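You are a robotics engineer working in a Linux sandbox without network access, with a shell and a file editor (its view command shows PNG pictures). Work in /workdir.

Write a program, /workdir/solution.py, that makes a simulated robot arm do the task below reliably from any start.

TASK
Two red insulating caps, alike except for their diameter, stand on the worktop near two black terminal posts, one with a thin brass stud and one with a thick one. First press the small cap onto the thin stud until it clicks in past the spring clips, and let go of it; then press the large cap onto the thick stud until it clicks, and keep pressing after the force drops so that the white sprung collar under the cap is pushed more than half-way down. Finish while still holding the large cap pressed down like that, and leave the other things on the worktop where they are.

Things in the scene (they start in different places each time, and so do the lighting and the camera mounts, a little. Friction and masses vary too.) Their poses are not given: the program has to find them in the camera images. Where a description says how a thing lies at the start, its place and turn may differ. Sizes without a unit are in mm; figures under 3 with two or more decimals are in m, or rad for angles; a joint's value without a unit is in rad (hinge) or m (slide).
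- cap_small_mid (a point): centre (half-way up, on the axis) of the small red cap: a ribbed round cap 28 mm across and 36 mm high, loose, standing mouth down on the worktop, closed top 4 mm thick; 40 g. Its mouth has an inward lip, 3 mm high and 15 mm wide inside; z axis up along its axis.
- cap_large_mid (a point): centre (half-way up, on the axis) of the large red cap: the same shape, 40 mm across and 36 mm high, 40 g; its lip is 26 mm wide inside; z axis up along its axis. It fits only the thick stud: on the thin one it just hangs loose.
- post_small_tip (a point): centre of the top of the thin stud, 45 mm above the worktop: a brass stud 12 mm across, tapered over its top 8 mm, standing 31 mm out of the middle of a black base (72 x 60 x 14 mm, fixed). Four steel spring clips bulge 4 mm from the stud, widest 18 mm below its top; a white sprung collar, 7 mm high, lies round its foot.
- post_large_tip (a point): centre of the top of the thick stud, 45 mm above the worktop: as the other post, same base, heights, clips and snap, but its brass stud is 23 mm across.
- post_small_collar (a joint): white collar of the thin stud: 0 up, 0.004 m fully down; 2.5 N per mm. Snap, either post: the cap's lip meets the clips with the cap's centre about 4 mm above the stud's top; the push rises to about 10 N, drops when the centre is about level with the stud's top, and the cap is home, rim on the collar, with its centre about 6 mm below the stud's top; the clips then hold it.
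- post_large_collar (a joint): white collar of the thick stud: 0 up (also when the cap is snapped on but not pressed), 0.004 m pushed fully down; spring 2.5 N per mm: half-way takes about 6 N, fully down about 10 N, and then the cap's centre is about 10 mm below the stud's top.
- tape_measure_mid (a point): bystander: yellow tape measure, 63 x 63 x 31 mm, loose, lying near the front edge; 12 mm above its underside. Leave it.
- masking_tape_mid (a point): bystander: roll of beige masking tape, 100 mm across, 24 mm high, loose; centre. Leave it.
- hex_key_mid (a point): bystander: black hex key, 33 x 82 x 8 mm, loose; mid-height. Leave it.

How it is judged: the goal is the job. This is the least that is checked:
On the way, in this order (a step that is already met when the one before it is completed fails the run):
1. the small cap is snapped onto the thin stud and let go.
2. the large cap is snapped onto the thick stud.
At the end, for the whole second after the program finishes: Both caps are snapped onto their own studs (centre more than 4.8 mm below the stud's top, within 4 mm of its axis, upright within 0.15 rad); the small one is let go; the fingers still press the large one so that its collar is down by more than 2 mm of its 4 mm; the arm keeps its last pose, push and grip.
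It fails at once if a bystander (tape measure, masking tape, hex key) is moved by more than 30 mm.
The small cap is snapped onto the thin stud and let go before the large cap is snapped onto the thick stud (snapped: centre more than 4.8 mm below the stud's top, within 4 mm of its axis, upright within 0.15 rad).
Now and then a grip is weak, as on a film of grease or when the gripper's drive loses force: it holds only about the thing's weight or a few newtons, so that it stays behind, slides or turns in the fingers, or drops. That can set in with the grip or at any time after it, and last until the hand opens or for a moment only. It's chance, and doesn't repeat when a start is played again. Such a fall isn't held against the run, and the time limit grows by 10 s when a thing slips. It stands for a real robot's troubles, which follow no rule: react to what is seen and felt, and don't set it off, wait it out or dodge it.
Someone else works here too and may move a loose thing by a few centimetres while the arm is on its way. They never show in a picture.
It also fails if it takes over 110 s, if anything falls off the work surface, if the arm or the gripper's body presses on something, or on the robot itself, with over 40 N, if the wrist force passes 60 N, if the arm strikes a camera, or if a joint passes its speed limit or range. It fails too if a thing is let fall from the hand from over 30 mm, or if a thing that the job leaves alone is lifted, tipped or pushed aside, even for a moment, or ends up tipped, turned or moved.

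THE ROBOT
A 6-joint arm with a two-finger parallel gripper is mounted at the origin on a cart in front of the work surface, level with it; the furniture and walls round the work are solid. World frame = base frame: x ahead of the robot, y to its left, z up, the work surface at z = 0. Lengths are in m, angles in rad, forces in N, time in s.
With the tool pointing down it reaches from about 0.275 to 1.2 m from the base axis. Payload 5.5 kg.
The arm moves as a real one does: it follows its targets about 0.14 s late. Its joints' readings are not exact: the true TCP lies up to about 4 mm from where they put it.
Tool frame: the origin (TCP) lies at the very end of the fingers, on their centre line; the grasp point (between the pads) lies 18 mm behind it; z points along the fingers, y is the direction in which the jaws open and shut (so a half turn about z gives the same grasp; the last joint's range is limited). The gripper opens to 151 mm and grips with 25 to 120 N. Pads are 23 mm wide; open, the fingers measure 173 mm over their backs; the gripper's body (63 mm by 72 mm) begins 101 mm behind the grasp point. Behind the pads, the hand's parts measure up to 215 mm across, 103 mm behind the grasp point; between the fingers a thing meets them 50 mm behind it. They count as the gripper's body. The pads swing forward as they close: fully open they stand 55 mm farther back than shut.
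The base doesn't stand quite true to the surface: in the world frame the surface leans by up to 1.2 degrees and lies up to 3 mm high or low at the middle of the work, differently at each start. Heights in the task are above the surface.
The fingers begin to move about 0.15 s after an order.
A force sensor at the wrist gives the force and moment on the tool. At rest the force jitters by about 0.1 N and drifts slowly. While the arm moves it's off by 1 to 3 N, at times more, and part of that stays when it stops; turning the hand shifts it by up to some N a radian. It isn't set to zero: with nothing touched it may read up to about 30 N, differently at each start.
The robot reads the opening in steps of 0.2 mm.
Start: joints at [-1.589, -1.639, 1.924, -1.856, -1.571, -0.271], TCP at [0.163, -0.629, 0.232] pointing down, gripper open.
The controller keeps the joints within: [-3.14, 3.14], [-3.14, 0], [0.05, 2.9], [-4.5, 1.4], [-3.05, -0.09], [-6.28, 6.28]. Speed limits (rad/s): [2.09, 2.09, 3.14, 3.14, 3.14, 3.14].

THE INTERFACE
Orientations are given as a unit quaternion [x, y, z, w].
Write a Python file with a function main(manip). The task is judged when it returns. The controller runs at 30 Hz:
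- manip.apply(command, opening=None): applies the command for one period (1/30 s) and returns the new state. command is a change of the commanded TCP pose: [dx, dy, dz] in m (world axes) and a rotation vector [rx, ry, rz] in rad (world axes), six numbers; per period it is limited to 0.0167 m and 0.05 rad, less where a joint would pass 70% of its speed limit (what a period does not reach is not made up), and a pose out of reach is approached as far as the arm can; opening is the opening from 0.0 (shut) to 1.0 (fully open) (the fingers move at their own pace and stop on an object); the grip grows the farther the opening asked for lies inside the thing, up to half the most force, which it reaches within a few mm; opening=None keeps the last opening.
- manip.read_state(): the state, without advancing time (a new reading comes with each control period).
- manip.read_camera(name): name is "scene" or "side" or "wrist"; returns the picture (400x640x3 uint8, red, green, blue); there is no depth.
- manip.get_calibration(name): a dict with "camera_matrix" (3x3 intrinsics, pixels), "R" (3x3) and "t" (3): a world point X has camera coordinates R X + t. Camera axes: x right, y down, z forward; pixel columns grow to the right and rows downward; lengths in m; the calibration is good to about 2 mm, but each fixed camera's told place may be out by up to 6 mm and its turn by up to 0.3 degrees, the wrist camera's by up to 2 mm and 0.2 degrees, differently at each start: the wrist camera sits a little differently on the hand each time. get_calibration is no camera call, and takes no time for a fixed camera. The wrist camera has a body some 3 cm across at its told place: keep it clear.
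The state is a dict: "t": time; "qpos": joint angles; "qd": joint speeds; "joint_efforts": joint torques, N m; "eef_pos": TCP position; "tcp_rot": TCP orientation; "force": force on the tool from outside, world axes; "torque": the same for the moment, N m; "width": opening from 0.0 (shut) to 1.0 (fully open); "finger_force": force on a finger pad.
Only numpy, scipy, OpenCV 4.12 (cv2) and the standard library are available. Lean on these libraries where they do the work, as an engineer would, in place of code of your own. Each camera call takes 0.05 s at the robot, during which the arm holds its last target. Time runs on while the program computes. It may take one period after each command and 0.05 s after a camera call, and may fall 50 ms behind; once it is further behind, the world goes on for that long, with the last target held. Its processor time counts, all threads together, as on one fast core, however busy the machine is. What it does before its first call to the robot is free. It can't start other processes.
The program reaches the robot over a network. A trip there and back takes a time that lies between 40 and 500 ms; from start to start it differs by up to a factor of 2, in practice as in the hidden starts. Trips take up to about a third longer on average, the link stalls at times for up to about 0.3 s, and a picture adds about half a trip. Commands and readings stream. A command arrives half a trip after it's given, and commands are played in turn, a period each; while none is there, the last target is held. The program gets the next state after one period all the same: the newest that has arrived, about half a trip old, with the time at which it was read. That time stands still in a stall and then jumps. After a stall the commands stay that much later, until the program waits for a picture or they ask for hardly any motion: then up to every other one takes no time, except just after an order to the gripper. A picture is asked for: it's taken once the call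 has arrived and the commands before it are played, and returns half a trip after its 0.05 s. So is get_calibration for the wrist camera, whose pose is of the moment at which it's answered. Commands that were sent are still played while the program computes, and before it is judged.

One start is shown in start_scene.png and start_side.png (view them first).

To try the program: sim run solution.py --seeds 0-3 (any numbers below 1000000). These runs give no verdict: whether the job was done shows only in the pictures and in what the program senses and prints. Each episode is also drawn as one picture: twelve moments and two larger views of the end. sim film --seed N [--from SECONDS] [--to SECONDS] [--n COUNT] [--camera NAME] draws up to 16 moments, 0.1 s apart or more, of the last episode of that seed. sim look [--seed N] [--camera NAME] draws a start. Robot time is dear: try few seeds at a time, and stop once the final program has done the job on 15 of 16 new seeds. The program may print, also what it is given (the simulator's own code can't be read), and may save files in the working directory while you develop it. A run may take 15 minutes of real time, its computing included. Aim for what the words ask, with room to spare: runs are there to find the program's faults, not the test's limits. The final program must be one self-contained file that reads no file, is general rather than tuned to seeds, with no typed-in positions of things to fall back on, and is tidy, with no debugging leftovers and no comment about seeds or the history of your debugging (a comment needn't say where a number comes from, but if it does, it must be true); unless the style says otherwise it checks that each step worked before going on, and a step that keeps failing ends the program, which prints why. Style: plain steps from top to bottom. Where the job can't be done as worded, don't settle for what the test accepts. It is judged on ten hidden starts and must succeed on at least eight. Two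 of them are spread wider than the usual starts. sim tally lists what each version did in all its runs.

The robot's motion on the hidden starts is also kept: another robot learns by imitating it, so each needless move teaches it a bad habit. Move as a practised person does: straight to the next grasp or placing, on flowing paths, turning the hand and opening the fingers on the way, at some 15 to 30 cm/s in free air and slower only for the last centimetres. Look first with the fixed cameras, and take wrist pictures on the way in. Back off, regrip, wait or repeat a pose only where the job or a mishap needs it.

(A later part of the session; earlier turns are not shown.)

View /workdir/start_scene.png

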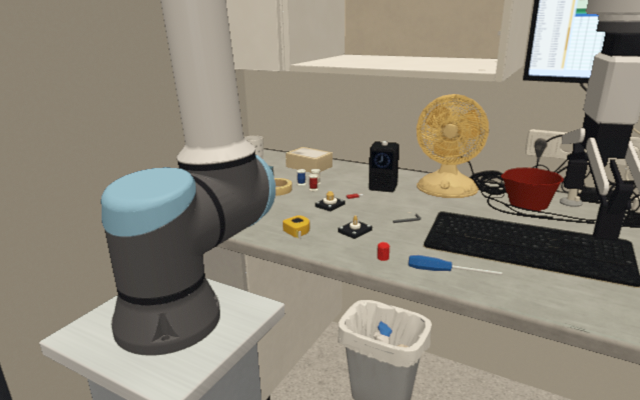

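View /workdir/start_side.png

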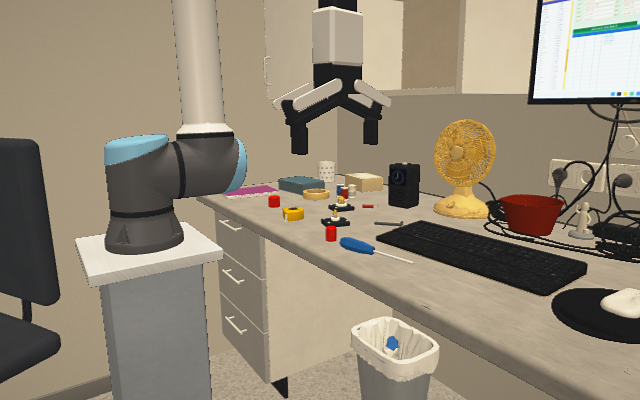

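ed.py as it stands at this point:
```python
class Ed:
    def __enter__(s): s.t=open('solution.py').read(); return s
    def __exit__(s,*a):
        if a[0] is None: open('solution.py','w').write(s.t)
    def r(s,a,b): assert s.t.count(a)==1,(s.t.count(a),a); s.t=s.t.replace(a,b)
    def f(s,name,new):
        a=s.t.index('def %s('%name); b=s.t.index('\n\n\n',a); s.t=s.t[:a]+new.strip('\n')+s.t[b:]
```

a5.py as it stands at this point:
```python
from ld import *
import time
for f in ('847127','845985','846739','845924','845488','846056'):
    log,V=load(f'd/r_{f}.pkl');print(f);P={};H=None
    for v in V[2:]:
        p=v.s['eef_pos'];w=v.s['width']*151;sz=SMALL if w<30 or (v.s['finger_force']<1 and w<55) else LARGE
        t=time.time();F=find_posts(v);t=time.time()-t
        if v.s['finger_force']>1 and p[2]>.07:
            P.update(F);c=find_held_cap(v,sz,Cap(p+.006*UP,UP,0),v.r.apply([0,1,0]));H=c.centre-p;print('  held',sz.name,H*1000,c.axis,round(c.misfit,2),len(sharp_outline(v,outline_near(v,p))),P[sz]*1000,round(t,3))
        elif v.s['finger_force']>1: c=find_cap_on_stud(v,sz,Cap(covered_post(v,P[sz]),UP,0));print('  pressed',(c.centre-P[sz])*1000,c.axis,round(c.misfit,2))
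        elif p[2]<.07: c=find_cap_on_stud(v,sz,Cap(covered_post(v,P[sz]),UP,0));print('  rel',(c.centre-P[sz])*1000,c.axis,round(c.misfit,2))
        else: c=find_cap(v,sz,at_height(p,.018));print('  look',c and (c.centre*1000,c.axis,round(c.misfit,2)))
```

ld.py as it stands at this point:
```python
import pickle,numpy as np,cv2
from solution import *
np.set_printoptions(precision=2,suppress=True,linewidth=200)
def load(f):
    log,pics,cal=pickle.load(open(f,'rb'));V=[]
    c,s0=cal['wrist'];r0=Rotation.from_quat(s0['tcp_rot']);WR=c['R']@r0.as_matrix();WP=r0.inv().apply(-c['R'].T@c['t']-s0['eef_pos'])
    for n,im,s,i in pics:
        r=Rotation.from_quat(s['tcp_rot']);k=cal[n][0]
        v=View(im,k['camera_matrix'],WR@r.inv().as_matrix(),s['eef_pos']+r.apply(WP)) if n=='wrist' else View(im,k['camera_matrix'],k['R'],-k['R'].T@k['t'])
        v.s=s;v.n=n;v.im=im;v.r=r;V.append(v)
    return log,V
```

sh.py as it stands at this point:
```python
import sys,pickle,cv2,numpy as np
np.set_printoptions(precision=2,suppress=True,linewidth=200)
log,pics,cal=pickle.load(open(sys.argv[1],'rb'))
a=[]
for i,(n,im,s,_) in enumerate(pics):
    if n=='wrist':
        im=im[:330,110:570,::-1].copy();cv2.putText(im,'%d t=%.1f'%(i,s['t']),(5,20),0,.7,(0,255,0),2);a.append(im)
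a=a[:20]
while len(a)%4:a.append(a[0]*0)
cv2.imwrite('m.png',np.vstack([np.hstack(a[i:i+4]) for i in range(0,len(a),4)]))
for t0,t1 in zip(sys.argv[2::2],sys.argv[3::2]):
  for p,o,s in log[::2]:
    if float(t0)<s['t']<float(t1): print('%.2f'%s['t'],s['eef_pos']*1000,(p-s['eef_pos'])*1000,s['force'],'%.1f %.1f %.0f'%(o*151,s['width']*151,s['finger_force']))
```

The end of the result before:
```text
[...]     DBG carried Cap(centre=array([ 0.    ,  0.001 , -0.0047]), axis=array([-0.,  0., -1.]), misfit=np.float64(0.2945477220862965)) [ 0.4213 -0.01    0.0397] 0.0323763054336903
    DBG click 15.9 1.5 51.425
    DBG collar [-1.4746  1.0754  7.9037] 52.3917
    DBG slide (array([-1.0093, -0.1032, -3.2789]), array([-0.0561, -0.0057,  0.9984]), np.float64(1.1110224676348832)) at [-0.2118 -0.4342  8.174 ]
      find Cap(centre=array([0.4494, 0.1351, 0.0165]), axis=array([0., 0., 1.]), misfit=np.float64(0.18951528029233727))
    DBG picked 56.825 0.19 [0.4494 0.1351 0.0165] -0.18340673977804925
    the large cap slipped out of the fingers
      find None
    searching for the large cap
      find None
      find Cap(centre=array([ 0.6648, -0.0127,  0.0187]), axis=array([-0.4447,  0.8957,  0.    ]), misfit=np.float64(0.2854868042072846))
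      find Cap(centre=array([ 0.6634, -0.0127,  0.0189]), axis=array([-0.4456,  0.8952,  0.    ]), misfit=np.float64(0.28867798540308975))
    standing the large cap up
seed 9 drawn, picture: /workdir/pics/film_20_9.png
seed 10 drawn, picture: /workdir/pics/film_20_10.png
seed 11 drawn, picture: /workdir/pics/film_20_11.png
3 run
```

```bash
cd /workdir; python3 - <<'E'
from ed import Ed
with Ed() as e:
    e.r("""    light = np.where(on_light[:, None], green, red)[used] ** 1.7     # edges blur evenly only in roughly linear light
""","""    red, green = red ** 1.7, green ** 1.7       # edges blur evenly only in roughly linear light
    light = np.where(on_light[:, None] & (not on_base), green, np.maximum(red - green, 0))[used]
""")
    e.r("(light[:, -1:] - light[:, :1]), 0, 1)","(light[:, -1:] - light[:, :1] + 1e-3), 0, 1)")
    e.r("""        legs = [(start, self.yaw, self.lean, 0.2), (start, self.yaw, first, FAST)]
        for share in np.linspace(0.1, 1, 10):
            pos = start + share * (goal - start)
            pos[:2] *= max(inner / np.hypot(*pos[:2]), 1)
            legs.append((pos, self.yaw + share * (yaw - self.yaw), first + share * (last - first), FAST))
""","""        legs = [(start, self.yaw, self.lean, 0.2)]
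        for pose in np.linspace(np.r_[start, self.yaw, first], np.r_[goal, yaw, last], 11):
            pose[:2] *= max(inner / np.hypot(*pose[:2]), 1)
            pose[0] -= max(wrist_reach(pose[:3], *pose[3:]) - MOST_REACH, 0)
            legs.append((pose[:3], *pose[3:], FAST))
""")
    e.r("""WRIST_REACH = 0.595     # in x: not far beyond, the wrist meets the wall cabinet over the desk
""","""MOST_REACH = 0.615      # of the wrist, in x: not far beyond, it meets the wall cabinet over the desk
WRIST_REACH = 0.595     # what is planned for, to leave room for errors in the rough places
""")
    e.r("def wrist_has_room(",'''def wrist_reach(tcp, yaw, lean):
    """The greatest x of the wrist's axis at the cabinet's height."""
    return max(tcp[0] - length * np.sin(lean) * np.cos(yaw) for length in (0.3, HAND_LENGTH))


def wrist_has_room(''')
    e.r("wrist[0] < WRIST_REACH + 0.025)","wrist_reach(tcp, yaw, lean) < MOST_REACH)")
E
python3 a5.py | grep -v -e look -e held | cut -c1-80 | awk 'NR%2==0'; python3 - <<'E'
from ld import *
for f in ('847226','846607','845950'):
    log,V=load(f'd/r_{f}.pkl');F=np.array([s['force'] for p,o,s in log]);F-=np.median(F,0);last=0
    for (p,o,s),x in zip(log,F):
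        if np.linalg.norm(x)>24 and s['t']>last+.1: last=s['t'];print(f,s['t'],x,s['eef_pos']*1000,round(s['width']*151),round(s['finger_force']),Rotation.from_quat(s['tcp_rot']).apply(UP))
E
python3 sh.py d/r_845950.pkl 27.2 30 | awk 'NR%2==0'; python3 sh.py d/r_847226.pkl
```

View /workdir/m.png

```text
  rel [-0.39 -2.07 -6.37] [ 0.   -0.01  1.  ] 0.33
  rel [ 1.5  -0.89 -5.26] [ 0.01 -0.    1.  ] 0.26
  rel [ 0.64 -0.7  -6.21] [ 0.01 -0.    1.  ] 0.28
845985
  rel [-1.38  0.24 -3.39] [-0.01 -0.03  1.  ] 0.37
  rel [-1.56  0.25 -6.48] [-0.03 -0.02  1.  ] 0.39
  pressed [ -2.     0.45 -11.37] [-0.06  0.    1.  ] 1.08
845924
  pressed [ -1.63   0.54 -12.44] [-0.03 -0.01  1.  ] 0.56
  pressed [ -2.37  -0.44 -16.65] [-0.06 -0.03  1.  ] 1.22
846056
  pressed [ -2.47   1.05 -19.13] [-0.06  0.04  1.  ] 0.6
847226 12.9083 [-5.58  7.51 27.41] [ 357.03 -266.69    5.23] 34 52 [ 0. -0. -1.]
847226 18.6917 [-5.33  7.45 27.68] [ 357.25 -268.      6.34] 34 51 [ 0. -0. -1.]
847226 40.0667 [-2.    7.23 26.16] [ 350.71 -301.75   13.08] 24 63 [-0.61 -0.35 -0.71]
847226 40.1833 [-3.25 10.91 40.31] [ 350.85 -302.14   12.92] 24 65 [-0.61 -0.36 -0.71]
846607 18.3333 [-2.78  4.21 24.06] [ 368.51 -283.21   14.7 ] 23 64 [ 0.   -0.71 -0.7 ]
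846607 39.9833 [-8.76 -0.93 25.43] [503.07 201.75  12.19] 37 46 [ 0.  0. -1.]
846607 43.9167 [-6.73 -1.49 23.32] [485.81 305.35  11.81] 37 64 [ 0.  0. -1.]
846607 44.0417 [-10.33  -2.71  38.63] [486.54 305.57  11.62] 37 66 [ 0.  0. -1.]
846607 59.6417 [-6.84 -2.99 24.98] [487.47 310.15   8.95] 37 63 [ 0.24  0.67 -0.71]
845950 35.25 [-5.54  2.75 24.57] [549.31 -77.25  29.68] 37 68 [ 0.04 -0.01 -1.  ]
845950 35.3667 [-7.38  3.75 30.75] [549.43 -77.33  29.4 ] 37 68 [ 0.04 -0.01 -1.  ]
845950 35.475 [-8.25  4.18 34.4 ] [549.44 -77.35  29.23] 37 69 [ 0.04 -0.01 -1.  ]
845950 35.6083 [-7.54  4.12 35.87] [549.4  -77.34  29.15] 37 69 [ 0.04 -0.01 -1.  ]
845950 35.7333 [-6.06  3.4  35.85] [549.33 -77.3   29.11] 37 69 [ 0.04 -0.01 -1.  ]
27.31 [548.18 -78.16  39.79] [-0.02  0.03 -2.51] [ 3.13 13.12  8.6 ] 30.0 39.8 4
27.48 [548.2  -78.18  39.14] [-0.04  0.04 -2.53] [ 2.93 13.02  8.66] 30.0 39.8 4
27.57 [548.19 -78.18  38.55] [-0.03  0.04 -2.65] [ 2.67 13.01  8.68] 30.0 39.8 4
27.72 [548.19 -78.18  37.67] [-0.03  0.03 -2.33] [ 2.59 12.85  8.55] 30.0 39.8 4
27.87 [548.18 -78.18  36.84] [-0.02  0.03 -2.53] [ 2.81 12.95  8.65] 30.0 39.8 4
27.93 [548.19 -78.18  36.5 ] [-0.03  0.03 -2.7 ] [ 3.11 13.02  8.3 ] 30.0 39.8 4
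27.93 [548.19 -78.18  36.5 ] [-0.03  0.03 -2.7 ] [ 3.11 13.02  8.3 ] 30.0 39.8 4
28.25 [548.17 -78.18  34.73] [-0.01  0.03 -1.74] [ 2.79 13.09  8.73] 30.0 40.0 4
28.40 [548.19 -78.19  34.51] [-0.03  0.04 -2.58] [ 2.72 13.19  8.58] 30.0 40.0 4
28.48 [548.2  -78.19  34.23] [-0.04  0.04 -2.67] [ 3.01 13.08  8.54] 30.0 40.0 4
28.63 [548.19 -78.19  33.77] [-0.03  0.04 -2.6 ] [ 2.91 13.14  8.6 ] 30.0 40.0 4
28.81 [548.2  -78.19  32.63] [-0.04  0.04 -2.24] [ 3.09 13.1   8.47] 30.0 40.0 4
28.92 [548.33 -78.27  32.11] [-0.17  0.12 -2.56] [ 2.28 13.19 12.04] 30.0 37.9 64
29.07 [548.4  -78.31  31.65] [-0.27  0.16 -2.6 ] [ 1.8  13.26 12.91] 30.0 37.9 64
29.15 [548.44 -78.33  31.35] [-0.37  0.17 -2.6 ] [ 1.58 13.54 14.11] 30.0 37.9 64
29.27 [548.54 -78.37  30.67] [-0.59  0.22 -2.55] [ 0.14 13.84 16.96] 30.0 37.9 65
29.46 [548.75 -78.47  30.04] [-1.01  0.34 -2.62] [ 0.48 14.11 19.59] 30.0 37.9 65
29.55 [548.75 -78.47  29.77] [-1.18  0.36 -2.65] [ 0.14 14.34 20.04] 30.0 37.9 65
29.73 [548.4  -78.36  28.85] [-1.04  0.28 -2.01] [ 2.4  12.75  8.7 ] 30.0 37.9 64
29.87 [547.82 -78.18  27.71] [-0.46  0.09 -1.94] [ 3.19 13.21  8.31] 30.0 37.9 64
```

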